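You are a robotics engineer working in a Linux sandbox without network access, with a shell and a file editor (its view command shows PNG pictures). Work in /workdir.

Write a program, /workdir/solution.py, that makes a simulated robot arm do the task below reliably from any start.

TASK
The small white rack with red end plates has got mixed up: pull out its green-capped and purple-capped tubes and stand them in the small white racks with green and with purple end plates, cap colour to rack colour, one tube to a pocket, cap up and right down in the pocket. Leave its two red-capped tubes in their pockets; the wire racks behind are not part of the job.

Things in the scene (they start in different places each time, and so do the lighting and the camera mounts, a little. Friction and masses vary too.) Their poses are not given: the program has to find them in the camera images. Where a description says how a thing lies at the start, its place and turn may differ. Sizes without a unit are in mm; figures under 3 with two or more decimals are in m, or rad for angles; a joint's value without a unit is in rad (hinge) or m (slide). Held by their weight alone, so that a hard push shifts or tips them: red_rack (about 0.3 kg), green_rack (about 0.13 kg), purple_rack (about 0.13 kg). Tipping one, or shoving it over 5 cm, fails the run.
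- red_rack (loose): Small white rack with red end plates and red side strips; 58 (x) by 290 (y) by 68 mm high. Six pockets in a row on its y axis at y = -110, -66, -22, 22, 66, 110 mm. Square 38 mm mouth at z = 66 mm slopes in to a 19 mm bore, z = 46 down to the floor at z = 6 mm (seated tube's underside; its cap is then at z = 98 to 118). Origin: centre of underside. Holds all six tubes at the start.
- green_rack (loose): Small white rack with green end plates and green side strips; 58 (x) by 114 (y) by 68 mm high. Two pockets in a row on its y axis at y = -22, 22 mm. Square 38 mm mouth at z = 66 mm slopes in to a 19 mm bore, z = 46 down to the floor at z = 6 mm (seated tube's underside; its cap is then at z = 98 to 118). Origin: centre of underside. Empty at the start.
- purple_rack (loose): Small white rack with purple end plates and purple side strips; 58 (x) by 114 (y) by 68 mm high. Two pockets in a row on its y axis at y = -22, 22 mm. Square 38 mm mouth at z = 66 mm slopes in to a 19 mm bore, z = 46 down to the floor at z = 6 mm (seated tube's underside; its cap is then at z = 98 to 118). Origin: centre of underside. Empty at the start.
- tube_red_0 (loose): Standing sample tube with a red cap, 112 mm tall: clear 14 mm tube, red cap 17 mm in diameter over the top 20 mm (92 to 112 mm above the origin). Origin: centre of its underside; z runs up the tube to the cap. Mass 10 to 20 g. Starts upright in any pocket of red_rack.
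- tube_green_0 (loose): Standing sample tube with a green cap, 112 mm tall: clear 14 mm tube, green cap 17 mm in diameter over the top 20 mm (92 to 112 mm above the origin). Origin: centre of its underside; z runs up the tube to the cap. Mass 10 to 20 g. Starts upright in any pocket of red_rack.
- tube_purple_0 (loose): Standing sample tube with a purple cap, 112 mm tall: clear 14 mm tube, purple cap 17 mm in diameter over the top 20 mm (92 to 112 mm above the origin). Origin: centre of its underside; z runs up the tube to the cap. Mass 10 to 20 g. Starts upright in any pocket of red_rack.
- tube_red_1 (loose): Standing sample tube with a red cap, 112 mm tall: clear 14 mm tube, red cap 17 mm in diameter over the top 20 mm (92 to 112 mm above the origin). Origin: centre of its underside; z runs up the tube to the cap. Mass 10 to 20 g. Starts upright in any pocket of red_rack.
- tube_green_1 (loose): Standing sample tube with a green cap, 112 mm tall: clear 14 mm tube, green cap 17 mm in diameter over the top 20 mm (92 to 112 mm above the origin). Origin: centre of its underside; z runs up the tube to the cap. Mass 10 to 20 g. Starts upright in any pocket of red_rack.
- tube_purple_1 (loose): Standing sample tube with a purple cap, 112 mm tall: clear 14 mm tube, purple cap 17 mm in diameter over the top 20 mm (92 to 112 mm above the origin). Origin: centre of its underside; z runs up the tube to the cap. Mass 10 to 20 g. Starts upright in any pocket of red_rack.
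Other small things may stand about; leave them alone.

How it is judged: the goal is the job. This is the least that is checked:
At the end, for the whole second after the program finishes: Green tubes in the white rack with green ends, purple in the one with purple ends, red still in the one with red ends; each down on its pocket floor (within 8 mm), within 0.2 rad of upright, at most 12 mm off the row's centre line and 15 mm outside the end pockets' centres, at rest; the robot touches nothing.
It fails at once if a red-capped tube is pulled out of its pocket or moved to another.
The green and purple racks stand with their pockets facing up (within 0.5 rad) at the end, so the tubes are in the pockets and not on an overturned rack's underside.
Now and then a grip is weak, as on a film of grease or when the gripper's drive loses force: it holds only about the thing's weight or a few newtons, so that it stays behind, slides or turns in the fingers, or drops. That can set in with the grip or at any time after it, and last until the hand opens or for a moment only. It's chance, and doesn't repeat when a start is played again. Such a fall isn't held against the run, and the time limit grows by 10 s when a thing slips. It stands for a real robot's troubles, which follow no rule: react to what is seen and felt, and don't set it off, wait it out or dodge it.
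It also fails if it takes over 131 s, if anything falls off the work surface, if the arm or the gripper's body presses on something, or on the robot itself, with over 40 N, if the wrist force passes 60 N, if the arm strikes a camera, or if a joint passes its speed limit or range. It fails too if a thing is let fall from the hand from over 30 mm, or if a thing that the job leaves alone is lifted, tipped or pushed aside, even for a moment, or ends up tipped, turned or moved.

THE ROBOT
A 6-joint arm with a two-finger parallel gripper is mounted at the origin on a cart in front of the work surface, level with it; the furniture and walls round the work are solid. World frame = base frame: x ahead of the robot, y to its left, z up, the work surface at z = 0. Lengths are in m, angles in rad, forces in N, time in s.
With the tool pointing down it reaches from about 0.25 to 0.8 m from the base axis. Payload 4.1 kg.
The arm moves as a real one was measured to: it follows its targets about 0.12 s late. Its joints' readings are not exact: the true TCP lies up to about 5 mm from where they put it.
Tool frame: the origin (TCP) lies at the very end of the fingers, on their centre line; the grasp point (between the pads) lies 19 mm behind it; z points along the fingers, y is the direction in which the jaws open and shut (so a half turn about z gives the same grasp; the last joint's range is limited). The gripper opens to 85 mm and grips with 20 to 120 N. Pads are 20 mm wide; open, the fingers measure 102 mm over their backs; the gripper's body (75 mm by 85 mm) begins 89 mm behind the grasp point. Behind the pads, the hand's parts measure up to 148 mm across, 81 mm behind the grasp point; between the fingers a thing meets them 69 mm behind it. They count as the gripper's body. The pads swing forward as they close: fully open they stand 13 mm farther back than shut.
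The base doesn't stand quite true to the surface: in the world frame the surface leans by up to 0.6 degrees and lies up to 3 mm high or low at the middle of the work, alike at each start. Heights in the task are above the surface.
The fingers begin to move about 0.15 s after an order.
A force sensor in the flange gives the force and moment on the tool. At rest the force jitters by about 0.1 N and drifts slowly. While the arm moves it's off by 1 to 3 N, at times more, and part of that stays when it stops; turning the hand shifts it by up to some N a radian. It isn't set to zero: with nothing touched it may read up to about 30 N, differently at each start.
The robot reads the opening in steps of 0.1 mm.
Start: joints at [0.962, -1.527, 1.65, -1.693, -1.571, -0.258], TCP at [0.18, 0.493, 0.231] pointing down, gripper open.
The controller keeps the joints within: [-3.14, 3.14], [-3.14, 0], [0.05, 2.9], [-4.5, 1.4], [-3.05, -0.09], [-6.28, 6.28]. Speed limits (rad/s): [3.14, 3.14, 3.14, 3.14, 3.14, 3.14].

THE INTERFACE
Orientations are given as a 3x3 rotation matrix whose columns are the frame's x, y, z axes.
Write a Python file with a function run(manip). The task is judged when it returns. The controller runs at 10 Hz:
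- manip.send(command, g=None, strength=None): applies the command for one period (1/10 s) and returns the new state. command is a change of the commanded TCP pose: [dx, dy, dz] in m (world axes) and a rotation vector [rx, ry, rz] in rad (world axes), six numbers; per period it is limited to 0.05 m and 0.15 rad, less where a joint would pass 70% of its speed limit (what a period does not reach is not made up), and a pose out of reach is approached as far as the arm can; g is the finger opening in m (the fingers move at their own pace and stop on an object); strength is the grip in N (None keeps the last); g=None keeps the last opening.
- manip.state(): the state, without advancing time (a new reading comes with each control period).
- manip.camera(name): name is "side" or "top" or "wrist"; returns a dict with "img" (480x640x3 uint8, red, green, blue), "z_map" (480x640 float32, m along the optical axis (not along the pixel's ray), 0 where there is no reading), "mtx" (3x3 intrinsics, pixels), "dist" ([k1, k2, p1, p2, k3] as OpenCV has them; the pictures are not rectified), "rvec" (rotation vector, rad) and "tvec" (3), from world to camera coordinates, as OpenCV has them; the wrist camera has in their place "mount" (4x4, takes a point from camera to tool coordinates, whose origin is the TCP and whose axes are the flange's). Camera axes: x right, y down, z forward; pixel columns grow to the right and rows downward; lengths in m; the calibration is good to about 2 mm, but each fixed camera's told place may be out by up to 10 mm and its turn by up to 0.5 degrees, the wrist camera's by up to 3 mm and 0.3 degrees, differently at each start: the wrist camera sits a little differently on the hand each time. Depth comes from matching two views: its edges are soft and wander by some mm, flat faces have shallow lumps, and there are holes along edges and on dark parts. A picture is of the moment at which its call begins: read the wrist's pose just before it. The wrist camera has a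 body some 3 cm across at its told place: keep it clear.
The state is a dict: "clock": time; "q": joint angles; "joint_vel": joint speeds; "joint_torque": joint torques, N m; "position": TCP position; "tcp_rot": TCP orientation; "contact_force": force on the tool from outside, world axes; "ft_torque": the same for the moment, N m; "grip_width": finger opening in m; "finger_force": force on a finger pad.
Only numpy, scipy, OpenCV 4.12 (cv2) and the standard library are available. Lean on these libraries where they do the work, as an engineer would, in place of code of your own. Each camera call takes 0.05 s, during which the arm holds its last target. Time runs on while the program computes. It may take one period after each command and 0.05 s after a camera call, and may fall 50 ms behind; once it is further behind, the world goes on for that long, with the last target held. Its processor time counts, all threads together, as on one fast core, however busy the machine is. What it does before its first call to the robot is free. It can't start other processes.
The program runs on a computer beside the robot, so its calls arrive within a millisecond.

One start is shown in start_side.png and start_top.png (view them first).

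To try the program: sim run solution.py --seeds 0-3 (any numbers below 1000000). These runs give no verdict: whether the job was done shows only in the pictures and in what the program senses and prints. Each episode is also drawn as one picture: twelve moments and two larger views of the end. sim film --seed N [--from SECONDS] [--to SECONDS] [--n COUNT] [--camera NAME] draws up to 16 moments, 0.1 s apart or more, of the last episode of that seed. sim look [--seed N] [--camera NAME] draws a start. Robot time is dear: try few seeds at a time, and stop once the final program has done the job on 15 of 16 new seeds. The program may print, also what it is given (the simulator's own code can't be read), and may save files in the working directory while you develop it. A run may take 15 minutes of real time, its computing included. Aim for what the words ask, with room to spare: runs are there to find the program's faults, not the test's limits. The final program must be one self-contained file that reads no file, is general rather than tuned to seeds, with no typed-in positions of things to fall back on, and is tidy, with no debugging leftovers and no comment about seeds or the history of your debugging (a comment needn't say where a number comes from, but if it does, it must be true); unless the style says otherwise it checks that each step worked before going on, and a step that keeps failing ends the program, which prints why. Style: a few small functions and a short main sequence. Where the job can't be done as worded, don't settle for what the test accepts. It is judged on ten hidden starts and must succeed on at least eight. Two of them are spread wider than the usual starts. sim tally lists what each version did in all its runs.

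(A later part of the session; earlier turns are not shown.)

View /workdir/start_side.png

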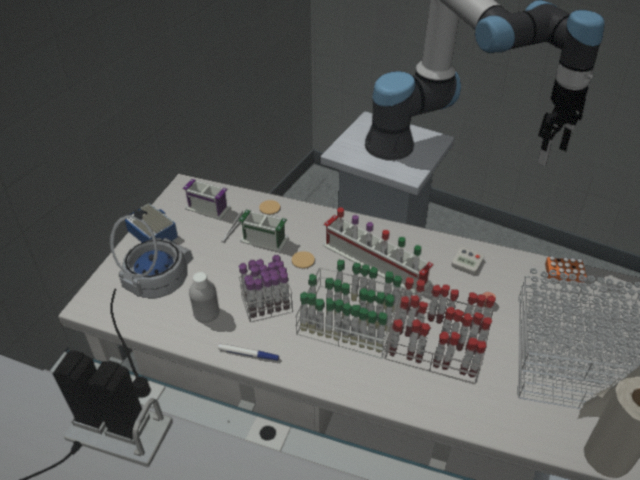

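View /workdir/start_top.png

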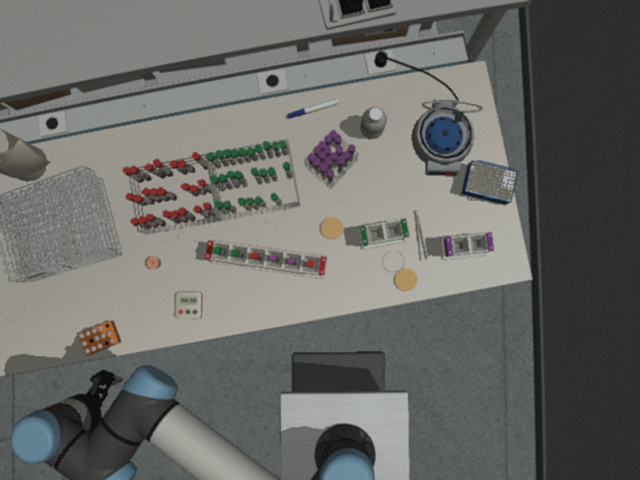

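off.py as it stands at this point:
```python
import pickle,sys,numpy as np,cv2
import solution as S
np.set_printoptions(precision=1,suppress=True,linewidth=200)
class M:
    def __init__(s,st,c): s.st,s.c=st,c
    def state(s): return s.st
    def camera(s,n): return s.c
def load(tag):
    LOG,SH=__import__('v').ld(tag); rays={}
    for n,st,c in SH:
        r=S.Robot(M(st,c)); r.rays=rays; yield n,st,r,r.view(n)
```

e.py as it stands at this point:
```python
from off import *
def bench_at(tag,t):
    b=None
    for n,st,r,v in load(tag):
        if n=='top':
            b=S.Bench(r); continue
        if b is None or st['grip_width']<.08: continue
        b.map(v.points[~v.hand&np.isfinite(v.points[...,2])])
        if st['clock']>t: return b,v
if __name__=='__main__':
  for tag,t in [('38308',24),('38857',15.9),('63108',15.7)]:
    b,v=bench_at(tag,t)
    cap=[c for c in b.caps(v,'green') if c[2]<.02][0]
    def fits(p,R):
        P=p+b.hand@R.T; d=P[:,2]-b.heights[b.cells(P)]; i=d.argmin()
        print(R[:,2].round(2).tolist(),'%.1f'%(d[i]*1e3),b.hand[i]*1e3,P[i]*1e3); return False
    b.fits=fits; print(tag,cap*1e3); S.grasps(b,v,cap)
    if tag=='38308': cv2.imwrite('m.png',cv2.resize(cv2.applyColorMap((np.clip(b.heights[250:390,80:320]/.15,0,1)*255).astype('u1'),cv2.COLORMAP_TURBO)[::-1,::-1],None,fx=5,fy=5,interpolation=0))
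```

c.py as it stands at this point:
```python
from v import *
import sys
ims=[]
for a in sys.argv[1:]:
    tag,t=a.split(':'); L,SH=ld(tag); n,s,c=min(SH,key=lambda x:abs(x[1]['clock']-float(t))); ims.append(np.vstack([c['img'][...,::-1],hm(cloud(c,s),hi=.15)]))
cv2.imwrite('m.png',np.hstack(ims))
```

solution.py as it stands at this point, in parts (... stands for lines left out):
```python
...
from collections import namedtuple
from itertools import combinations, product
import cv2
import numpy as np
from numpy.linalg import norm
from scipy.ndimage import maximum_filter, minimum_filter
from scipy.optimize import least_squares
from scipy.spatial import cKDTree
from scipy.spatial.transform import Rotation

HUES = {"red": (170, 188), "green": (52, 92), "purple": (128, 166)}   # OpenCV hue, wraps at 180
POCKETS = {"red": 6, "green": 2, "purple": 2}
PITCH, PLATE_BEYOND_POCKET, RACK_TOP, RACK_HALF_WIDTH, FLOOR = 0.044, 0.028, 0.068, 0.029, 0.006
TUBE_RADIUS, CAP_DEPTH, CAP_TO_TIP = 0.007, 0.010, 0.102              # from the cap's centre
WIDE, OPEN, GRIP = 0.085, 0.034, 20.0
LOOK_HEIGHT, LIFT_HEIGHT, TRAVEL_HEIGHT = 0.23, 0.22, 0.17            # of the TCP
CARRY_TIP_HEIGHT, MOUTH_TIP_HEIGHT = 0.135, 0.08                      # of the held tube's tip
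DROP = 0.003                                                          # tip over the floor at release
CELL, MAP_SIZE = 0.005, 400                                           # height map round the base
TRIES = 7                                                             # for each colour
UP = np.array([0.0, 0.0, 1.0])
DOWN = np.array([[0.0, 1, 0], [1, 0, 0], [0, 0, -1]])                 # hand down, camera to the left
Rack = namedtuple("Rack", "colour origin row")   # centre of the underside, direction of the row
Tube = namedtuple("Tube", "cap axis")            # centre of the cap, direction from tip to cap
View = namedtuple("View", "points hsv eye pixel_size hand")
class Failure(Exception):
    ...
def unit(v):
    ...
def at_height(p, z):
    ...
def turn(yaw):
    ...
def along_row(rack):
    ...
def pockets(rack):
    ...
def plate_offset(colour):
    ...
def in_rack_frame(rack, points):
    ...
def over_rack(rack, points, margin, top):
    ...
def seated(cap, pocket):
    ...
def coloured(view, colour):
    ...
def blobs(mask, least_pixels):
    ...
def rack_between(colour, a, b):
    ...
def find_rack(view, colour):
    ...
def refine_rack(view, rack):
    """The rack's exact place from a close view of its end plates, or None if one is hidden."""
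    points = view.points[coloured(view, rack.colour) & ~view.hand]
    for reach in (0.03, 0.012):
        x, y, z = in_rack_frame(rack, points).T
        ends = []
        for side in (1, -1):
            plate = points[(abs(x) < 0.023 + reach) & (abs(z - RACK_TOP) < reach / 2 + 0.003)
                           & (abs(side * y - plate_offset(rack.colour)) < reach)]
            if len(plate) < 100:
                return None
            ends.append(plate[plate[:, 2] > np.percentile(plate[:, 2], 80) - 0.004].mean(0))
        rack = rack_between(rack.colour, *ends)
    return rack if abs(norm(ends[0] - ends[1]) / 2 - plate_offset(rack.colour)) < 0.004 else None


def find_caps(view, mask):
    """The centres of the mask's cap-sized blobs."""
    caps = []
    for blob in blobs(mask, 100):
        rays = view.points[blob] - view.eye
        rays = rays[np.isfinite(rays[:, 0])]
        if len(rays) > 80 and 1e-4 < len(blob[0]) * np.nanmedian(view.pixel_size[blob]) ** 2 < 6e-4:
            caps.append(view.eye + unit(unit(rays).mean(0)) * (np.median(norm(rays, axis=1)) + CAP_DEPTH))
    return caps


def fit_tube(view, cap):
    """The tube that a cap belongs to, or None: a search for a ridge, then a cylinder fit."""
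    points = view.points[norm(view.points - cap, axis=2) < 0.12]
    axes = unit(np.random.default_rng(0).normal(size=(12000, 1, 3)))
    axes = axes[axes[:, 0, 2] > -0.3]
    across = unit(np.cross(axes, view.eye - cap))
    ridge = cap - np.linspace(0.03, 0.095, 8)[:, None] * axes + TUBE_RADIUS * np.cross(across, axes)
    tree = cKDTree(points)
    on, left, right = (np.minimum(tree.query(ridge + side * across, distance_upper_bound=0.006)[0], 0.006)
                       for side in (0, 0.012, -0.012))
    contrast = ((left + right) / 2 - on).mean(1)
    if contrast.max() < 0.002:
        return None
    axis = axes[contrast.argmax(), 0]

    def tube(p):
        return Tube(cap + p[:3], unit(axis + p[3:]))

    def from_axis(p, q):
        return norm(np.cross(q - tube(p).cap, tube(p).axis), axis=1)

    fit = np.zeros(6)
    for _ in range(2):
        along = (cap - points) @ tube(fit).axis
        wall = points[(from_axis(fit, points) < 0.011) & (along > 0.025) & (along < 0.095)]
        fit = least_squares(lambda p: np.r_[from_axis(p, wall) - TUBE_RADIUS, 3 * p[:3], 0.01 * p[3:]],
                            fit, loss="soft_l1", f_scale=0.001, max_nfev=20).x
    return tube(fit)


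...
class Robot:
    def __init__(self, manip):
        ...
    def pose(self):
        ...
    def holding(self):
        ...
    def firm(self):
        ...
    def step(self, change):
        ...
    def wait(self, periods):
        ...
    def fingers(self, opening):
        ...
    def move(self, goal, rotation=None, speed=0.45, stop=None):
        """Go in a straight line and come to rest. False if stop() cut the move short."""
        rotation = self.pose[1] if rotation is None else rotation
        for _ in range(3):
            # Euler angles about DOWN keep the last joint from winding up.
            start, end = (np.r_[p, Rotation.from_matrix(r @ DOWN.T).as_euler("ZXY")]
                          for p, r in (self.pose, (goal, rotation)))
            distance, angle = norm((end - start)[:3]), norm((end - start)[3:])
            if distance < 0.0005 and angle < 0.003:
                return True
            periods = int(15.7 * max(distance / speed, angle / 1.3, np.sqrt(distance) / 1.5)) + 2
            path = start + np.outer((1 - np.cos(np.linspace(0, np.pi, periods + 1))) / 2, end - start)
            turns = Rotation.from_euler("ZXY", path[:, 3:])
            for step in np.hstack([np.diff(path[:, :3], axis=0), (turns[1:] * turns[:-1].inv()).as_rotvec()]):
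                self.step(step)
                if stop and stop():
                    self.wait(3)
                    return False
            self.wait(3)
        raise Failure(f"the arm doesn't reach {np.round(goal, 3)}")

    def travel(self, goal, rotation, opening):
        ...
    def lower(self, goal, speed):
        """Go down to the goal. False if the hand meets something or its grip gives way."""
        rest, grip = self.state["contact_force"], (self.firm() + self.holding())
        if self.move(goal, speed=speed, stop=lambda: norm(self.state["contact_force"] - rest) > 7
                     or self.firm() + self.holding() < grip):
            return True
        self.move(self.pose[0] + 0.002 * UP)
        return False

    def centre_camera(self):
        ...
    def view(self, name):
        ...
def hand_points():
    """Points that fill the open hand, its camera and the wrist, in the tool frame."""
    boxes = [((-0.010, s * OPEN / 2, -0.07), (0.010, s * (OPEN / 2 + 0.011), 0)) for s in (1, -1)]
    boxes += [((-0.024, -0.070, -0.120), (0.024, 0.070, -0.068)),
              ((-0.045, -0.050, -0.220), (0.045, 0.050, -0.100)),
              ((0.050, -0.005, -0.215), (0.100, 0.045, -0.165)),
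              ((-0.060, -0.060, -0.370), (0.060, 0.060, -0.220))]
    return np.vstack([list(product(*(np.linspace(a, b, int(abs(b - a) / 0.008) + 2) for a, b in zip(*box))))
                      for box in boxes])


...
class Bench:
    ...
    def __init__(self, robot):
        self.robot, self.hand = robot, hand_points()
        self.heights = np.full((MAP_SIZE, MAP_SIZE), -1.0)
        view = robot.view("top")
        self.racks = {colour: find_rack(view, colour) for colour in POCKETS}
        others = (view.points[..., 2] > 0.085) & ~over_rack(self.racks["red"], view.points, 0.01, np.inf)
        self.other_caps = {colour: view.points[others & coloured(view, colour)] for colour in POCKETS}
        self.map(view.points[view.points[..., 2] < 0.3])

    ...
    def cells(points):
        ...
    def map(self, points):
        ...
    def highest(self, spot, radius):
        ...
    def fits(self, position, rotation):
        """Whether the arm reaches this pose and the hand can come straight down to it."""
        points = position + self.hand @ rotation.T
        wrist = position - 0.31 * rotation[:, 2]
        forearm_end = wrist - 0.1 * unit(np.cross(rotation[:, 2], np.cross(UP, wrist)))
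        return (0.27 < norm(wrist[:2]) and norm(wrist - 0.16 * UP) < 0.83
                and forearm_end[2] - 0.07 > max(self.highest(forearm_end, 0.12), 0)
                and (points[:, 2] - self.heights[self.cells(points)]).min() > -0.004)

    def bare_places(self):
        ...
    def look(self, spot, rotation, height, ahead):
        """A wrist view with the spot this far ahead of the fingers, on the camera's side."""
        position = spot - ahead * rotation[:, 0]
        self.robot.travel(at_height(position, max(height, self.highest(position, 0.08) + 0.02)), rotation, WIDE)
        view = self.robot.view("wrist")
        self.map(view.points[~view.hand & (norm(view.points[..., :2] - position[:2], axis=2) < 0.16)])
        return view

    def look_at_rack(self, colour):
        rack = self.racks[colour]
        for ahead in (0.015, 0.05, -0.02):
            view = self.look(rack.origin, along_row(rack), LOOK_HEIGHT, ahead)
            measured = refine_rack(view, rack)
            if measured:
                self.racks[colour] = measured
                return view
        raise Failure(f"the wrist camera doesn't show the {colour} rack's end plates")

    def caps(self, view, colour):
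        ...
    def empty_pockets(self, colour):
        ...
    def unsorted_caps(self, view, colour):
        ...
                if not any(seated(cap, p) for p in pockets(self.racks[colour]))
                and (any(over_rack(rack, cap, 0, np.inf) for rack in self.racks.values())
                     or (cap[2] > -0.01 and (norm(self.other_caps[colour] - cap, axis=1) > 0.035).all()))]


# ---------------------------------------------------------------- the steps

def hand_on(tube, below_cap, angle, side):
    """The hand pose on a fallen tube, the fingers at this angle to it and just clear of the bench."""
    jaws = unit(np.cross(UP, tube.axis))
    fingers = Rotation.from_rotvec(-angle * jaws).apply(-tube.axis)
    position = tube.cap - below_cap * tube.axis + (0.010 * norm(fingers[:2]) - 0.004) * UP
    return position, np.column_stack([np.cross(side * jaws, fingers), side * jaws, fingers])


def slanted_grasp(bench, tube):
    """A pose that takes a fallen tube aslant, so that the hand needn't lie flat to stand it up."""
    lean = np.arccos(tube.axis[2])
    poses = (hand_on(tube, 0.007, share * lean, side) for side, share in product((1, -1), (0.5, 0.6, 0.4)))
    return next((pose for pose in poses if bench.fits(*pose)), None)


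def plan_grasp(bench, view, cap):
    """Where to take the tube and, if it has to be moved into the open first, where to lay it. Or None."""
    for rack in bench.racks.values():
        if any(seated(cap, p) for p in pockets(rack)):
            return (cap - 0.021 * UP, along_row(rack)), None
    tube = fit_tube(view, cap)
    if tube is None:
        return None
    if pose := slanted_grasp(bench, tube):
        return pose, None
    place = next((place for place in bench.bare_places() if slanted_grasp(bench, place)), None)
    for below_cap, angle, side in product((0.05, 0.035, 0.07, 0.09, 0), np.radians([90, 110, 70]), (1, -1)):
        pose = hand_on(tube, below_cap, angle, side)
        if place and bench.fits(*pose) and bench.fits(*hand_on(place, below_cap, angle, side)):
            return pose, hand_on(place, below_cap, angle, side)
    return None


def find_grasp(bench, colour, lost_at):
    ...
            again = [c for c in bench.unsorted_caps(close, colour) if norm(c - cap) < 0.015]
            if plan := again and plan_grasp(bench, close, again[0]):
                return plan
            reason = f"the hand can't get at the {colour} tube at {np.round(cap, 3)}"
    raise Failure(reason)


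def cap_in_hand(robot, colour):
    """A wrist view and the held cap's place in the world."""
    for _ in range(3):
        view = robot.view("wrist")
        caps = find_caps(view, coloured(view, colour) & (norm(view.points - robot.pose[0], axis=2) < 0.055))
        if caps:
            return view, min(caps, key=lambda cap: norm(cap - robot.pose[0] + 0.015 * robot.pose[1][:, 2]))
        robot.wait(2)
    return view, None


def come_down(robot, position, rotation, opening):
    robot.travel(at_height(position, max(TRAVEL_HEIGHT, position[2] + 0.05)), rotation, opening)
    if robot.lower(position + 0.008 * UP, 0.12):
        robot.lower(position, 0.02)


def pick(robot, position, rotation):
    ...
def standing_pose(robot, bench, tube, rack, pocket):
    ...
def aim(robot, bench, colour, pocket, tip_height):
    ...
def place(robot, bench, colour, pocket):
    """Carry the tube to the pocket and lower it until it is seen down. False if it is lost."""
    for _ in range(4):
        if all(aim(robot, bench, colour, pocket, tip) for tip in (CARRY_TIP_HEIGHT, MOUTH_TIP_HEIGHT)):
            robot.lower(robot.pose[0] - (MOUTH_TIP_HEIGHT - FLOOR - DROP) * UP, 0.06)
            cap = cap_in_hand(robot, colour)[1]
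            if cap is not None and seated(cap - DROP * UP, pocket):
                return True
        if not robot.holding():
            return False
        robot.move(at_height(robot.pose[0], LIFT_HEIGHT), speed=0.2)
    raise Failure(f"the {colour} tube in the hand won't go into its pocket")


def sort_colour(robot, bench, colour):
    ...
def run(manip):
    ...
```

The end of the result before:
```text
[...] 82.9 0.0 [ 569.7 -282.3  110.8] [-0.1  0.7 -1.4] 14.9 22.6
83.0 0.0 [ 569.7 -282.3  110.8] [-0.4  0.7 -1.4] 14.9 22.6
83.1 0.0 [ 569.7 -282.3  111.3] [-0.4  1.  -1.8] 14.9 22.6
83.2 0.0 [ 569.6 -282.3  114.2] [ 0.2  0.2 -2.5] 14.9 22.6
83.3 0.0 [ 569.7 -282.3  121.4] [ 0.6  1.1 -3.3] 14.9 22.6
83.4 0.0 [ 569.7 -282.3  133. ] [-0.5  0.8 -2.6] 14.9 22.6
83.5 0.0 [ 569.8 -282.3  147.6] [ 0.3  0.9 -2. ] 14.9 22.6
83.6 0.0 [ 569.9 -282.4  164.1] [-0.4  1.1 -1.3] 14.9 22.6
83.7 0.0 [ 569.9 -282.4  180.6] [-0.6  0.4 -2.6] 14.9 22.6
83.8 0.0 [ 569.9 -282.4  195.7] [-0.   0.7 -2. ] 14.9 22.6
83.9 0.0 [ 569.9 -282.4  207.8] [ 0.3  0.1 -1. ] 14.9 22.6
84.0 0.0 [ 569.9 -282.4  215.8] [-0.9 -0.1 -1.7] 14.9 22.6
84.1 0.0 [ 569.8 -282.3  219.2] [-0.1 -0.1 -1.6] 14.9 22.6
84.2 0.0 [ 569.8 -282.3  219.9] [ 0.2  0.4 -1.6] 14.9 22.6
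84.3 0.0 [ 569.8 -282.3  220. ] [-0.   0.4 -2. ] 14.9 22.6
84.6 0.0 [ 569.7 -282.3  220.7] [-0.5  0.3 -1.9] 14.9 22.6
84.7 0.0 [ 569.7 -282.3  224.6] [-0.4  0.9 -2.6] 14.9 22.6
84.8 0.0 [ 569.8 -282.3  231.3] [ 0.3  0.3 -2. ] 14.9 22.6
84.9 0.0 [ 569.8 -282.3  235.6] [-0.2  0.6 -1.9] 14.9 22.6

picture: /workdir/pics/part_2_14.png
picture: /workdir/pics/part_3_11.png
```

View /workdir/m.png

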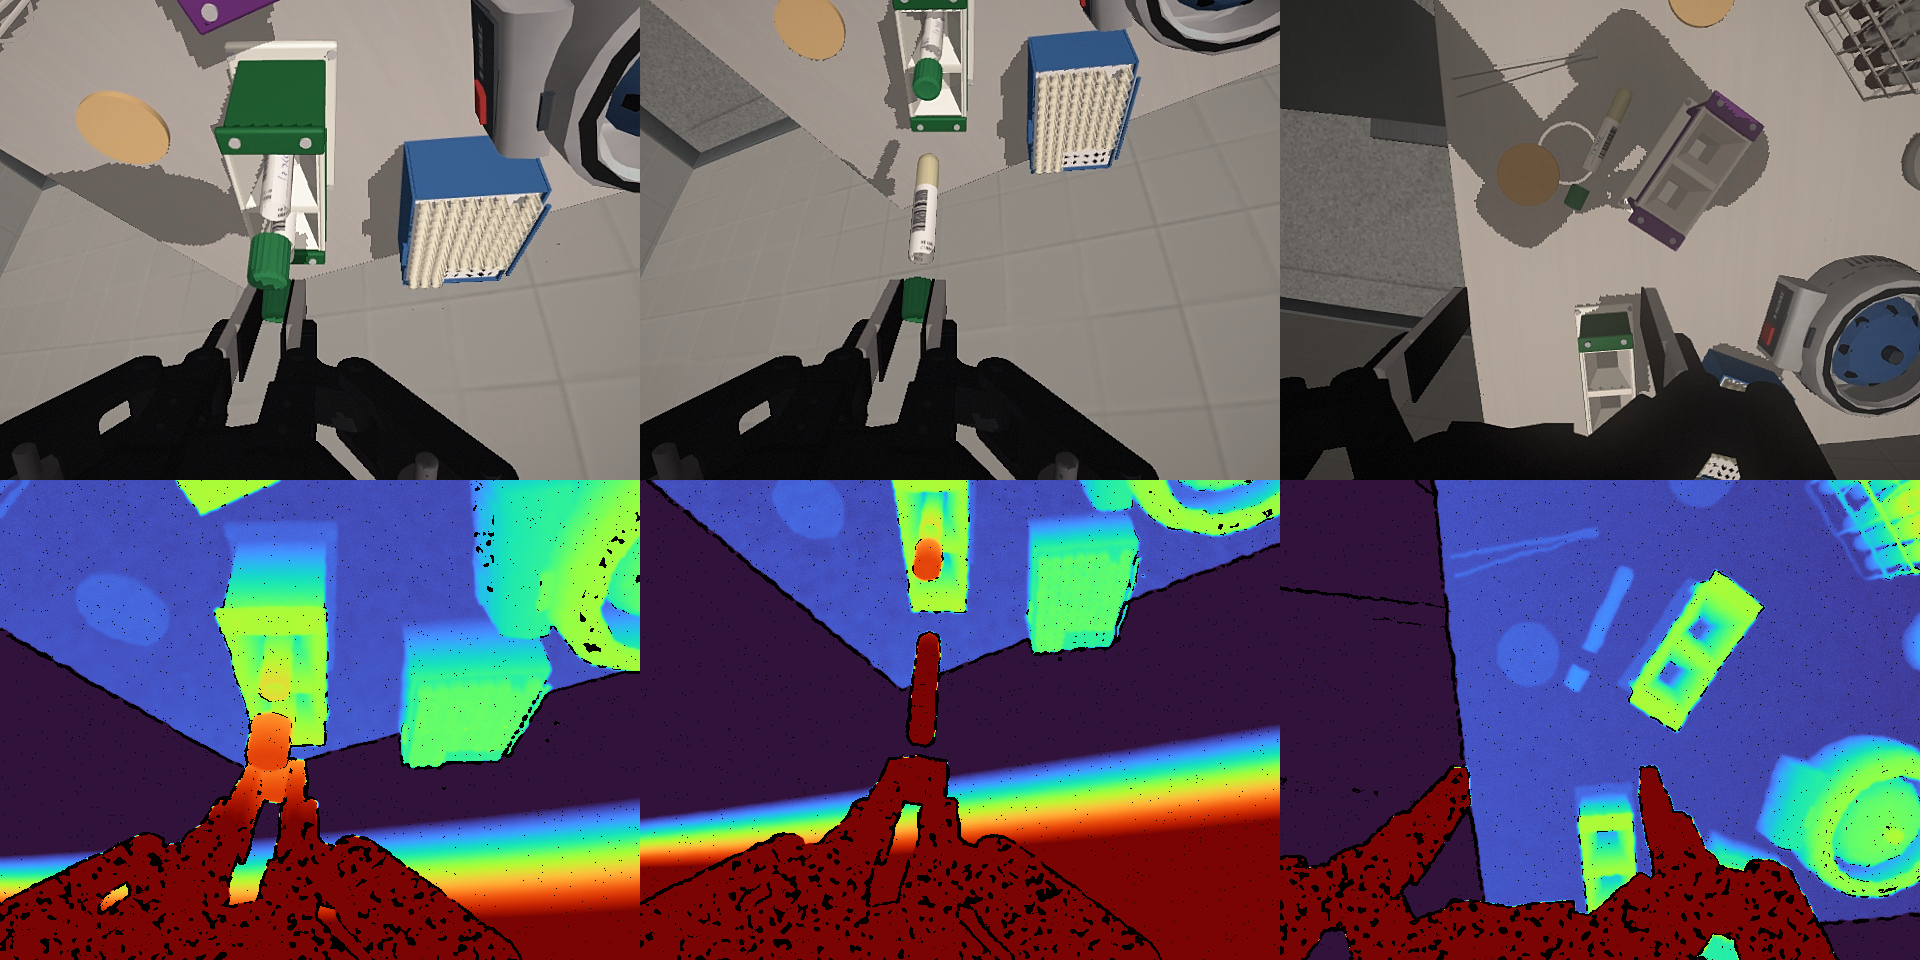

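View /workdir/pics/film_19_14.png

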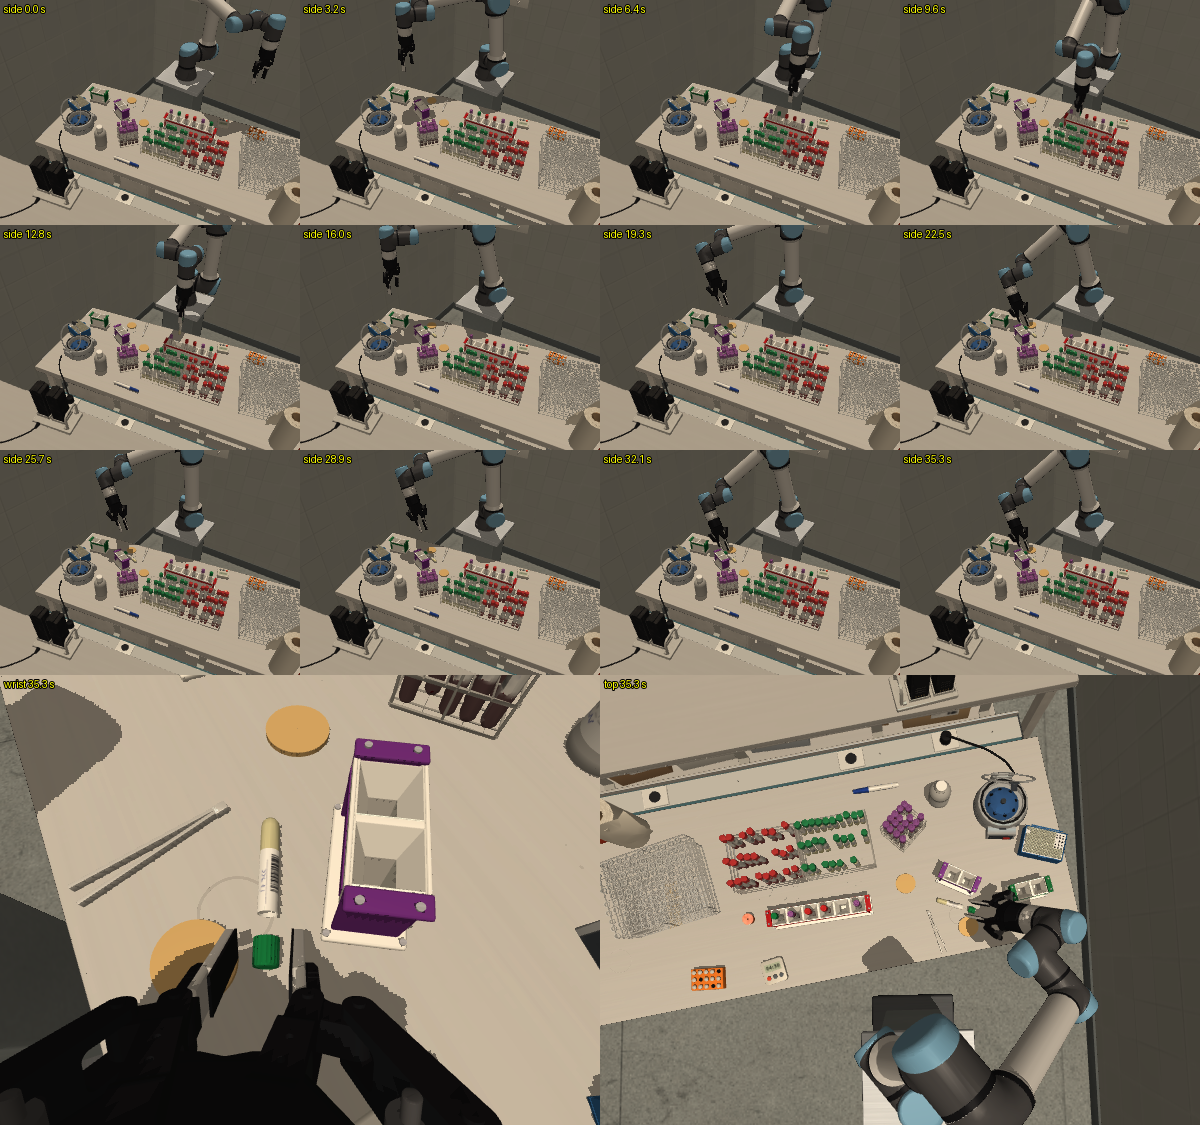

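```bash
cd /workdir; python3 - <<'E'
s=open('solution.py').read()
def R(a,b):
    global s
    assert s.count(a)==1,a
    s=s.replace(a,b)
R(".min() > -0.004)",".min() > 0)")
R("self.move(self.pose[0] + 0.002 * UP)","self.move(self.pose[0] + 0.003 * UP)")
R('''        raise Failure(f"the arm doesn't reach {np.round(goal, 3)}")
''','''        if norm(self.pose[0] - goal) > 0.003:
            raise Failure(f"the arm doesn't reach {np.round(goal, 3)}")
        return True
''')
i=s.index("def cap_in_hand"); j=s.index("def come_down")
s=s[:i]+'''def cap_in_hand(robot, colour):
    """A wrist view and the held cap's place in the world (None if it isn't seen)."""
    view = robot.view("wrist")
    pads = robot.pose[0] - 0.01 * robot.pose[1][:, 2]
    caps = find_caps(view, coloured(view, colour) & (norm(view.points - pads, axis=2) < 0.03))
    return view, min(caps, key=lambda cap: norm(cap - pads), default=None)


'''+s[j:]
R('''            robot.lower(robot.pose[0] - (MOUTH_TIP_HEIGHT - FLOOR - DROP) * UP, 0.06)
            cap = cap_in_hand(robot, colour)[1]
            if cap is not None and seated(cap - DROP * UP, pocket):
                return True
''','''            arrived = robot.lower(robot.pose[0] - (MOUTH_TIP_HEIGHT - FLOOR - DROP) * UP, 0.06)
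            cap = cap_in_hand(robot, colour)[1]
            if arrived if cap is None else cap[2] < pocket[2] + CAP_TO_TIP + 0.015:
                return True
''')
R('''                return view
        raise Failure(f"the wrist camera doesn't show the {colour} rack's end plates")
''','''                self.measured.add(colour)
                return view
        if colour not in self.measured:
            raise Failure(f"the wrist camera doesn't show the {colour} rack's end plates")
        return view
''')
R("self.robot, self.hand = robot, hand_points()","self.robot, self.hand, self.measured = robot, hand_points(), set()")
open('solution.py','w').write(s)
E
cat > g.py <<'E'
from off import *
from e import bench_at
b,v=bench_at('60565',17.9)
cap=[c for c in b.caps(v,'green') if c[2]<.02][0]
print(S.plan_grasp(b,v,cap))
i,j=b.cells(cap[None]); print(b.heights[i[0]-8:i[0]+5,j[0]-5:j[0]+6]*1e3)
for tag in ['60565','38308','38857','63108','28428']:
  for n,st,r,v in load(tag):
    T=((v.points-st['position'])@st['tcp_rot']).reshape(-1,3); f=T[(abs(T[:,0])<.015)&(abs(abs(T[:,1])-.046)<.008)&(T[:,2]<.01)&(T[:,2]>-.03)]
    print(tag,np.percentile(f[:,2],[90,97,99])*1e3); break
E
python3 g.py
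cat solution.py tail.py drop.py > dbg2.py; sim run dbg2.py --seeds 14-17 | sed 's/array//g' | grep -v "refine_rack (\|caps in\|fit_tube ('cap', (\[ *[-0-9. ]*, *[-0-9. ]*, -2"
```

```text
((array([ 0.5, -0.1,  0. ]), array([[ 0.3,  0.9, -0. ],
       [ 0.9, -0.3, -0. ],
       [-0. ,  0. , -1. ]])), (array([0.5, 0. , 0. ]), array([[-0.7,  0.7,  0. ],
       [ 0.7,  0.7, -0. ],
       [-0. , -0. , -1. ]])))
[[ 5.7  6.3  9.7 10.4 11.  10.5 10.4 10.8 10.3 10.6 10.3]
 [ 6.   6.5  9.3 10.9  9.9 10.5 11.7 10.6 11.1 10.1 10.3]
 [ 5.8  7.2  5.6  9.3  9.7 10.9 10.8 10.5 10.  10.8 10.3]
 [ 5.5  5.3  5.   5.8 10.6  9.6  9.5 10.6  9.8 10.2 10.8]
 [ 5.4  5.   5.8  5.6  5.9  8.6  9.8  8.8  9.8  9.2  7.7]
 [ 5.9  5.1  5.   5.8  6.1  5.6  5.5  5.4  5.1  5.   5.3]
 [ 5.5  5.3  5.   7.4 13.   8.7  7.5  6.1  5.8  5.2  5.7]
 [ 6.3  4.7  4.9 17.9 22.  21.1 18.6 15.4  8.7  5.3  5.3]
 [ 5.8  6.   4.7 19.3 22.  22.5 22.7 20.4  7.3  5.2  9.7]
 [ 4.9  5.4  5.1 16.4 20.7 21.9 23.1 18.7  6.3  4.4 16.9]
 [ 5.5  4.8  6.   5.8 11.8 18.9 20.3  7.7  4.6  5.3 19. ]
 [ 5.6  5.   4.5  4.   5.9  6.   4.4  5.1  4.3  4.  17.3]
 [ 4.9  4.7  4.5  5.9  5.4  5.5  5.6  4.9  4.8  5.6  4.6]]
60565 [-14.5  -6.2   4. ]
38308 [-13.7  -6.1   1.5]
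38857 [-13.2  -3.9   3.5]
63108 [-13.2  -3.5   4. ]
28428 [-15.4  -1.1   4.1]
seed 14: ran (43.98 s, 0.72 s of it while the program computed)
  peaks (forces smoothed over 0.04 s; joint_speed as a share of its limit): {'wrist_N': 2.02, 'joint_speed': 0.45}
  printed:
    12.1 pick (False, ([0.4983, 0.1998, 0.0893]), ([ 0.,  0., -1.]))
    12.1 s: a green tube slipped
    20.2 pick (True, ([0.4988, 0.1999, 0.0891]), ([ 0.,  0., -1.]))
    DROP 22.3 0.9487497849582125 [ 0.5292 -0.2457  0.2216]
    23.1 place False
    23.0 s: a green tube slipped
    33.6 pick (True, ([0.4761, 0.3729, 0.0865]), ([ 0.,  0., -1.]))
    40.6 place True
    done: the green and purple tubes were seen seated in their racks
    WEAK at 11.3 [0.4983 0.1998 0.0897] [(3.2, 17.1), (1.9, 17.2), (1.9, 17.2), (1.9, 17.2), (1.9, 17.2), (1.9, 17.2), (1.9, 17.2), (2.0, 17.2), (2.0, 17.2), (2.0, 17.2)]
    WEAK at 22.7 [ 0.5324 -0.2963  0.2217] [(0.0, 21.0), (0.0, 15.1), (0.0, 0.8), (0.0, 0.0), (0.0, 0.0), (0.0, 6.0), (0.0, 20.9), (0.0, 33.6), (0.0, 34.0), (0.0, 34.0)]
    tag 60565
seed 15: ran (55.46 s, 0.96 s of it while the program computed)
  peaks (forces smoothed over 0.04 s; joint_speed as a share of its limit): {'wrist_N': 2.61, 'joint_speed': 0.44}
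  printed:
    13.1 pick (True, ([0.3949, 0.19  , 0.0912]), ([ 0.,  0., -1.]))
    DROP 14.4083 0.3751039754557645 [ 0.4308 -0.0055  0.2214]
    15.3 place False
    15.3 s: a green tube slipped
    19.0 fit_tube ('LYING', Tube(cap=([ 0.4741, -0.2282,  0.0143]), axis=([ 0.2092, -0.9776,  0.0227])))
    26.4 pick (True, ([ 0.4726, -0.2214,  0.0159]), ([-0.1215,  0.5676, -0.8143]))
    26.6 fit_tube ('cap', ([-5.4, -0.2, -3. ]), 'axis', ([-0.785, -0.008, -0.619]), 'tip', ([74.7,  0.6, 60.2]))
    32.7 place True
    44.9 pick (True, ([0.4238, 0.3632, 0.0883]), ([ 0.,  0., -1.]))
    52.1 place True
    done: the green and purple tubes were seen seated in their racks
    WEAK at 14.8 [ 0.4537 -0.1326  0.2225] [(0.0, 21.0), (0.0, 15.1), (0.0, 0.8), (0.0, 0.0), (0.0, 0.0), (0.0, 0.0), (0.0, 0.0), (0.0, 6.0), (0.0, 20.9), (0.0, 33.6)]
    WEAK at 15.2 [ 0.4697 -0.2251  0.2229] [(0.0, 0.0), (0.0, 0.0), (0.0, 0.0), (0.0, 6.0), (0.0, 20.9), (0.0, 33.6), (0.0, 34.0), (0.0, 34.0), (0.0, 40.0), (0.0, 54.9)]
    tag 54090
seed 16: ran (50.39 s, 0.89 s of it while the program computed)
  peaks (forces smoothed over 0.04 s; joint_speed as a share of its limit): {'wrist_N': 2.7, 'joint_speed': 0.44}
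  printed:
    11.1 pick (True, ([0.4145, 0.2025, 0.091 ]), ([ 0.,  0., -1.]))
    DROP 11.5333 0.1360153877284218 [0.42   0.1917 0.22  ]
    12.4 place False
    12.4 s: a green tube slipped
    16.3 fit_tube ('LYING', Tube(cap=([0.5132, 0.0468, 0.0123]), axis=([ 0.5703, -0.8211,  0.0248])))
    24.1 pick (True, ([0.5092, 0.0526, 0.0151]), ([-0.3983,  0.5735, -0.7158]))
    27.2 fit_tube ('cap', ([-6.5,  0.1, -1.3]), 'axis', ([-0.694, -0.017, -0.72 ]), 'tip', ([64.3,  1.8, 72.1]))
    30.2 place True
    41.1 pick (True, ([0.42  , 0.2887, 0.0888]), ([ 0.,  0., -1.]))
    47.0 place True
    done: the green and purple tubes were seen seated in their racks
    WEAK at 11.9 [0.4575 0.1197 0.2202] [(0.0, 21.0), (0.0, 15.1), (0.0, 0.8), (0.0, 0.0), (0.0, 0.0), (0.0, 0.0), (0.0, 0.0), (0.0, 6.0), (0.0, 20.9), (0.0, 33.6)]
    WEAK at 12.3 [0.4993 0.0372 0.2202] [(0.0, 0.0), (0.0, 0.0), (0.0, 0.0), (0.0, 6.0), (0.0, 20.9), (0.0, 33.6), (0.0, 34.0), (0.0, 34.0), (0.0, 40.0), (0.0, 54.9)]
    tag 40226
seed 17: ran (79.36 s, 1.81 s of it while the program computed)
  peaks (forces smoothed over 0.04 s; joint_speed as a share of its limit): {'wrist_N': 2.02, 'joint_speed': 0.46}
  printed:
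    11.8 pick (False, ([0.4655, 0.1433, 0.0886]), ([ 0.,  0., -1.]))
    11.8 s: a green tube slipped
    19.9 pick (True, ([0.4655, 0.1432, 0.0886]), ([ 0.,  0., -1.]))
    DROP 21.2 0.606178626635648 [ 0.4887 -0.0891  0.2211]
    22.1 place False
    22.1 s: a green tube slipped
    25.2 fit_tube ('LYING', Tube(cap=([ 0.5036, -0.2606,  0.084 ]), axis=([ 0.0527, -0.6528,  0.7557])))
    30.2 pick (False, ([ 0.501 , -0.228 ,  0.0498]), ([ 0.0609, -0.7533, -0.6549]))
    30.2 s: a green tube slipped
    34.5 fit_tube ('LYING', Tube(cap=([ 0.517 , -0.3746,  0.0631]), axis=([0.1194, 0.2008, 0.9723])))
    35.5 fit_tube ('LYING', Tube(cap=([ 0.4962, -0.263 ,  0.0841]), axis=([ 0.0407, -0.6568,  0.7529])))
    40.5 pick (False, ([ 0.4941, -0.2301,  0.0499]), ([ 0.0465, -0.7515, -0.6581]))
    40.5 s: a green tube slipped
    44.7 fit_tube ('LYING', Tube(cap=([ 0.5183, -0.3752,  0.0641]), axis=([-0.166 , -0.7415,  0.6501])))
    45.7 fit_tube ('LYING', Tube(cap=([ 0.487 , -0.2644,  0.084 ]), axis=([ 0.0232, -0.6532,  0.7568])))
    50.7 pick (False, ([ 0.4858, -0.2318,  0.0497]), ([ 0.0269, -0.7564, -0.6536]))
    50.7 s: a green tube slipped
    54.9 fit_tube ('LYING', Tube(cap=([ 0.4547, -0.2979,  0.0131]), axis=([-0.2661, -0.9638,  0.017 ])))
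    60.7 pick (False, ([ 0.4733, -0.2305,  0.0081]), ([-0.0045, -0.0163, -0.9999]))
    60.7 s: a green tube slipped
    64.3 fit_tube ('LYING', Tube(cap=([ 0.454 , -0.2977,  0.0136]), axis=([-0.2696, -0.9627,  0.0242])))
    71.3 pick (True, ([ 0.4729, -0.2303,  0.0082]), ([-0.0065, -0.0233, -0.9997]))
    stopped: the green rack isn't full after 7 tries
    WEAK at 11.0 [0.4655 0.1433 0.089 ] [(2.4, 17.2), (0.5, 17.3), (0.9, 17.3), (0.9, 17.3), (0.9, 17.3), (0.9, 17.3), (0.9, 17.3), (0.9, 17.3), (0.9, 17.3), (0.9, 17.3)]
    WEAK at 21.6 [ 0.5001 -0.2092  0.2217] [(0.0, 21.0), (0.0, 15.1), (0.0, 0.8), (0.0, 0.0), (0.0, 0.0), (0.0, 0.0), (0.0, 0.0), (0.0, 6.0), (0.0, 20.9), (0.0, 33.6)]
    WEAK at 22.0 [ 0.5057 -0.2723  0.2217] [(0.0, 0.0), (0.0, 0.0), (0.0, 0.0), (0.0, 6.0), (0.0, 20.9), (0.0, 33.6), (0.0, 34.0), (0.0, 34.0), (0.0, 40.0), (0.0, 54.9)]
    WEAK at 30.2 [ 0.501  -0.228   0.0498] [(0.1, 0.0), (0.1, 0.0), (0.0, 6.0), (0.0, 20.9), (0.0, 33.6), (0.0, 34.0), (0.0, 34.0), (0.0, 34.0), (0.0, 34.0), (0.0, 34.0)]
    WEAK at 40.5 [ 0.4942 -0.2301  0.05  ] [(0.1, 0.0), (0.1, 0.0), (0.0, 6.0), (0.0, 20.9), (0.0, 33.6), (0.0, 34.0), (0.0, 34.0), (0.0, 34.0), (0.0, 34.0), (0.0, 34.0)]
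    WEAK at 50.7 [ 0.4858 -0.2317  0.0497] [(0.1, 0.0), (0.1, 0.0), (0.0, 6.0), (0.0, 20.9), (0.0, 33.6), (0.0, 34.0), (0.0, 34.0), (0.0, 34.0), (0.0, 34.0), (0.0, 34.0)]
    WEAK at 59.9 [ 0.4733 -0.2304  0.0084] [(1.4, 14.0), (2.4, 13.9), (2.4, 13.9), (2.4, 13.9), (2.4, 13.9), (2.4, 13.9), (2.4, 13.9), (2.5, 13.9), (2.5, 13.9), (2.5, 13.9)]
    tag 59649
seed 14 drawn, picture: /workdir/pics/film_23_14.png
seed 15 drawn, picture: /workdir/pics/film_23_15.png
seed 16 drawn, picture: /workdir/pics/film_23_16.png
seed 17 drawn, picture: /workdir/pics/film_23_17.png
4 run
```

```bash
cd /workdir; python3 c.py 59649:25.1 59649:34.4 59649:45.6
```

View /workdir/m.png

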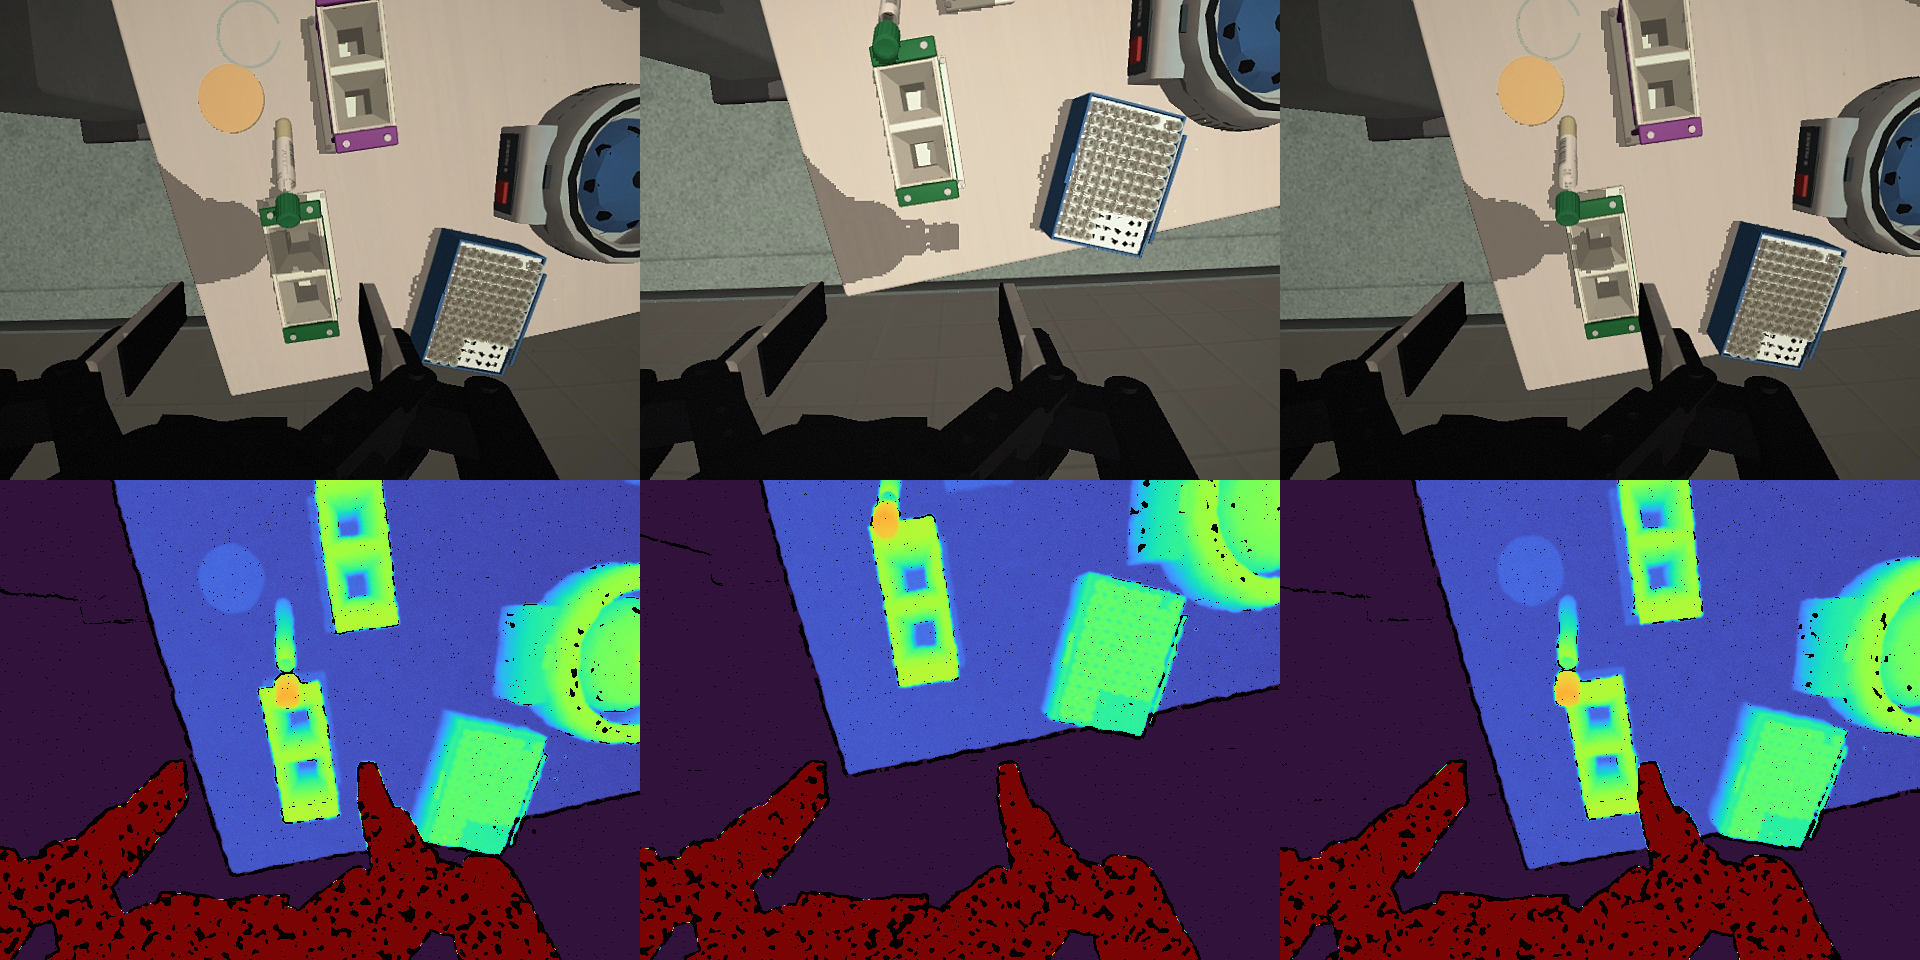

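```bash
cd /workdir; python3 - <<'E'
s=open('solution.py').read()
def R(a,b):
    global s
    assert s.count(a)==1,a
    s=s.replace(a,b)
def B(a,b,new):
    global s
    i=s.index(a); j=s.index(b,i); s=s[:i]+new+s[j:]
B("def hand_on","def plan_grasp",'''def hand_on(tube, below_cap, angle, side, depth):
    """The hand pose on a fallen tube: fingers at this angle to it, reaching this far past its axis."""
    jaws = unit(np.cross(UP, tube.axis))
    fingers = Rotation.from_rotvec(-angle * jaws).apply(-tube.axis)
    reach = depth - PAD_HALF_WIDTH * abs(np.cos(angle))
    position = tube.cap - below_cap * tube.axis + reach * np.cross(jaws, tube.axis)
    return position, np.column_stack([np.cross(side * jaws, fingers), side * jaws, fingers])


def slanted_grasp(bench, tube):
    """A pose that takes a fallen tube aslant, so that the hand needn't lie flat to stand it up."""
    lean = np.arccos(tube.axis[2])
    poses = (hand_on(tube, 0.008, share * lean, side, depth)
             for side, depth, share in product((1, -1), (0.008, 0.004), (0.5, 0.6, 0.4, 1.0)) if share * lean < 1)
    return next((pose for pose in poses if bench.fits(*pose)), None)


''')
B("    for below_cap, angle, side","    return None\n\n\ndef find_grasp",'''    for below_cap, angle, side in product((0.05, 0.035, 0.07, 0.09, 0), np.radians([90, 110, 70]), (1, -1)):
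        poses = [hand_on(t, below_cap, angle, side, 0.004) for t in (tube, place) if t]
        if place and all(bench.fits(*pose) for pose in poses):
            return poses
''')
R("WIDE, OPEN, GRIP =","PAD_HALF_WIDTH = 0.010\nWIDE, OPEN, GRIP =")
R("[((-0.010, s * OPEN / 2, -0.07), (0.010, s * (OPEN / 2 + 0.011), 0)) for","[((-PAD_HALF_WIDTH, s * OPEN / 2, -0.07), (PAD_HALF_WIDTH, s * (OPEN / 2 + 0.011), 0)) for")
R("TRIES = 7","TRIES = 9")
B("        rays = view.points[blob]","    return caps",'''        rays = view.points[blob] - view.eye
        rays = rays[np.isfinite(rays[:, 0])]
        if len(rays) < 80:
            continue
        middle, distance = unit(unit(rays).mean(0)), np.median(norm(rays, axis=1))
        area = len(blob[0]) * np.nanmedian(view.pixel_size[blob]) ** 2
        if area > 1e-4 and distance * np.percentile(norm(unit(rays) - middle, axis=1), 95) < 0.015:
            caps.append(view.eye + middle * (distance + CAP_DEPTH))
''')
open('solution.py','w').write(s)
E
cat > g.py <<'E'
from off import *
from e import bench_at
for tag,t in [('59649',25),('54090',18.8),('40226',16)]:
    b,v=bench_at(tag,t); print(tag)
    for cap in S.find_caps(v,S.coloured(v,'green')&(v.points[...,2]>.078 if t==25 else v.points[...,2]<.03)):
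        if cap[0]<.56: 
            p=S.plan_grasp(b,v,cap); print(cap*1e3,p and (p[0][0]*1e3,p[0][1][:,2].round(2).tolist(),p[1] is None))
E
python3 g.py
cat solution.py > top.py; cat >> top.py <<'E'

def run(m):
    import pickle
    r=Robot(m); r.centre_camera(); c=m.camera('top')
    pickle.dump((m.state(),c),open('t/%05d.pkl'%(abs(c['tvec'][0])*1e6%1e5),'wb'))
    b=Bench(r)
    print(round(r.camera_error[1]*1e3,1),[(k[0],np.round(v.origin,3).tolist(),round(float(np.degrees(np.arctan2(v.row[0],v.row[1]))))) for k,v in b.racks.items()])
E
mkdir -p t; sim run top.py --seeds 100-129 | grep -v "peaks\|printed\|drawn\|: ran"
```

```text
59649
[ 494.  -266.1   82.5] (array([ 493.4, -256.7,   78.2]), [-0.02, 0.42, -0.91], True)
54090
40226
[511.3  46.6   9.6] (array([507. ,  53.5,  15.3]), [-0.4, 0.57, -0.72], True)
    -1.3 [('r', [0.481, 0.126, -0.007], 9), ('g', [0.531, -0.378, 0.001], -22), ('p', [0.583, -0.227, -0.001], 10)]
    -0.8 [('r', [0.439, 0.25, -0.007], 0), ('g', [0.617, -0.149, -0.002], 8), ('p', [0.551, -0.383, -0.002], -9)]
    -1.7 [('r', [0.422, 0.249, 0.001], 5), ('g', [0.565, -0.168, 0.003], -6), ('p', [0.505, -0.31, 0.002], 6)]
    0.2 [('r', [0.434, 0.096, -0.003], -7), ('g', [0.541, -0.302, -0.004], -8), ('p', [0.636, -0.041, -0.003], -13)]
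    -1.8 [('r', [0.441, 0.144, -0.006], 7), ('g', [0.566, -0.218, -0.006], 5), ('p', [0.608, -0.067, -0.005], 0)]
    1.5 [('r', [0.475, 0.207, -0.0], 0), ('g', [0.578, -0.027, -0.0], -2), ('p', [0.465, -0.254, 0.001], -13)]
    -0.9 [('r', [0.421, 0.197, -0.001], 1), ('g', [0.448, -0.232, -0.002], 20), ('p', [0.628, -0.185, -0.001], 24)]
    -0.4 [('r', [0.44, 0.084, -0.001], -6), ('g', [0.588, -0.204, 0.002], -26), ('p', [0.531, -0.395, 0.001], 19)]
    -1.4 [('r', [0.458, 0.07, 0.003], 3), ('g', [0.589, -0.22, 0.006], -21), ('p', [0.458, -0.387, 0.011], 0)]
    1.5 [('r', [0.401, 0.252, -0.001], 3), ('g', [0.443, -0.306, 0.005], 0), ('p', [0.524, -0.159, 0.003], -2)]
    -1.2 [('r', [0.515, 0.075, 0.003], 0), ('g', [0.505, -0.178, 0.007], -14), ('p', [0.626, -0.164, 0.008], 12)]
    -0.7 [('r', [0.439, 0.059, -0.004], -3), ('g', [0.529, -0.338, 0.001], -26), ('p', [0.583, -0.053, -0.004], -13)]
    0.6 [('r', [0.474, 0.113, -0.002], 10), ('g', [0.514, -0.296, 0.001], 13), ('p', [0.577, -0.025, 0.001], -17)]
    -0.9 [('r', [0.431, 0.204, -0.012], -1), ('g', [0.651, -0.103, -0.008], 20), ('p', [0.547, -0.261, -0.009], -4)]
    -1.2 [('r', [0.41, 0.049, 0.002], -4), ('g', [0.464, -0.401, 0.006], -2), ('p', [0.543, -0.166, 0.005], 28)]
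    -1.3 [('r', [0.516, 0.234, -0.004], -7), ('g', [0.587, -0.134, -0.0], 5), ('p', [0.523, -0.381, 0.005], 17)]
    -3.0 [('r', [0.475, 0.147, -0.001], -9), ('g', [0.588, -0.17, 0.002], -3), ('p', [0.533, -0.369, -0.0], 18)]
    -0.9 [('r', [0.451, 0.227, -0.003], 3), ('g', [0.568, -0.126, -0.002], 7), ('p', [0.501, -0.309, -0.003], 10)]
    -2.1 [('r', [0.376, 0.325, 0.001], 7), ('g', [0.598, -0.01, 0.001], -24), ('p', [0.524, -0.378, 0.005], -19)]
    -0.3 [('r', [0.469, 0.212, 0.004], 8), ('g', [0.552, -0.228, 0.002], 27), ('p', [0.614, -0.055, 0.004], -20)]
    -2.2 [('r', [0.442, 0.066, -0.01], -2), ('g', [0.498, -0.399, 0.002], 10), ('p', [0.541, -0.042, -0.004], 0)]
    0.8 [('r', [0.417, 0.198, -0.007], -2), ('g', [0.561, -0.103, -0.003], 6), ('p', [0.502, -0.246, -0.002], -10)]
    -0.7 [('r', [0.467, 0.153, -0.002], 6), ('g', [0.517, -0.381, 0.001], 23), ('p', [0.572, -0.204, -0.001], -5)]
    -1.4 [('r', [0.459, 0.206, -0.001], 7), ('g', [0.641, -0.091, -0.0], 13), ('p', [0.452, -0.21, 0.001], 15)]
    -0.9 [('r', [0.51, 0.274, 0.001], -5), ('g', [0.546, -0.389, 0.001], -5), ('p', [0.613, -0.243, 0.001], 18)]
    -0.3 [('r', [0.431, 0.161, 0.011], 6), ('g', [0.575, -0.149, 0.015], -19), ('p', [0.46, -0.354, 0.016], -17)]
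    -2.1 [('r', [0.434, 0.251, 0.0], -10), ('g', [0.47, -0.312, 0.005], -26), ('p', [0.552, -0.208, 0.0], 24)]
    -2.1 [('r', [0.427, 0.158, -0.001], -9), ('g', [0.486, -0.208, 0.001], -16), ('p', [0.616, -0.13, -0.0], 16)]
    0.4 [('r', [0.416, 0.206, 0.002], 1), ('g', [0.541, -0.242, 0.003], -18), ('p', [0.632, -0.102, 0.0], 9)]
    -2.2 [('r', [0.47, 0.183, 0.012], -8), ('g', [0.663, -0.11, 0.014], 7), ('p', [0.586, -0.217, 0.016], -25)]
30 run
```

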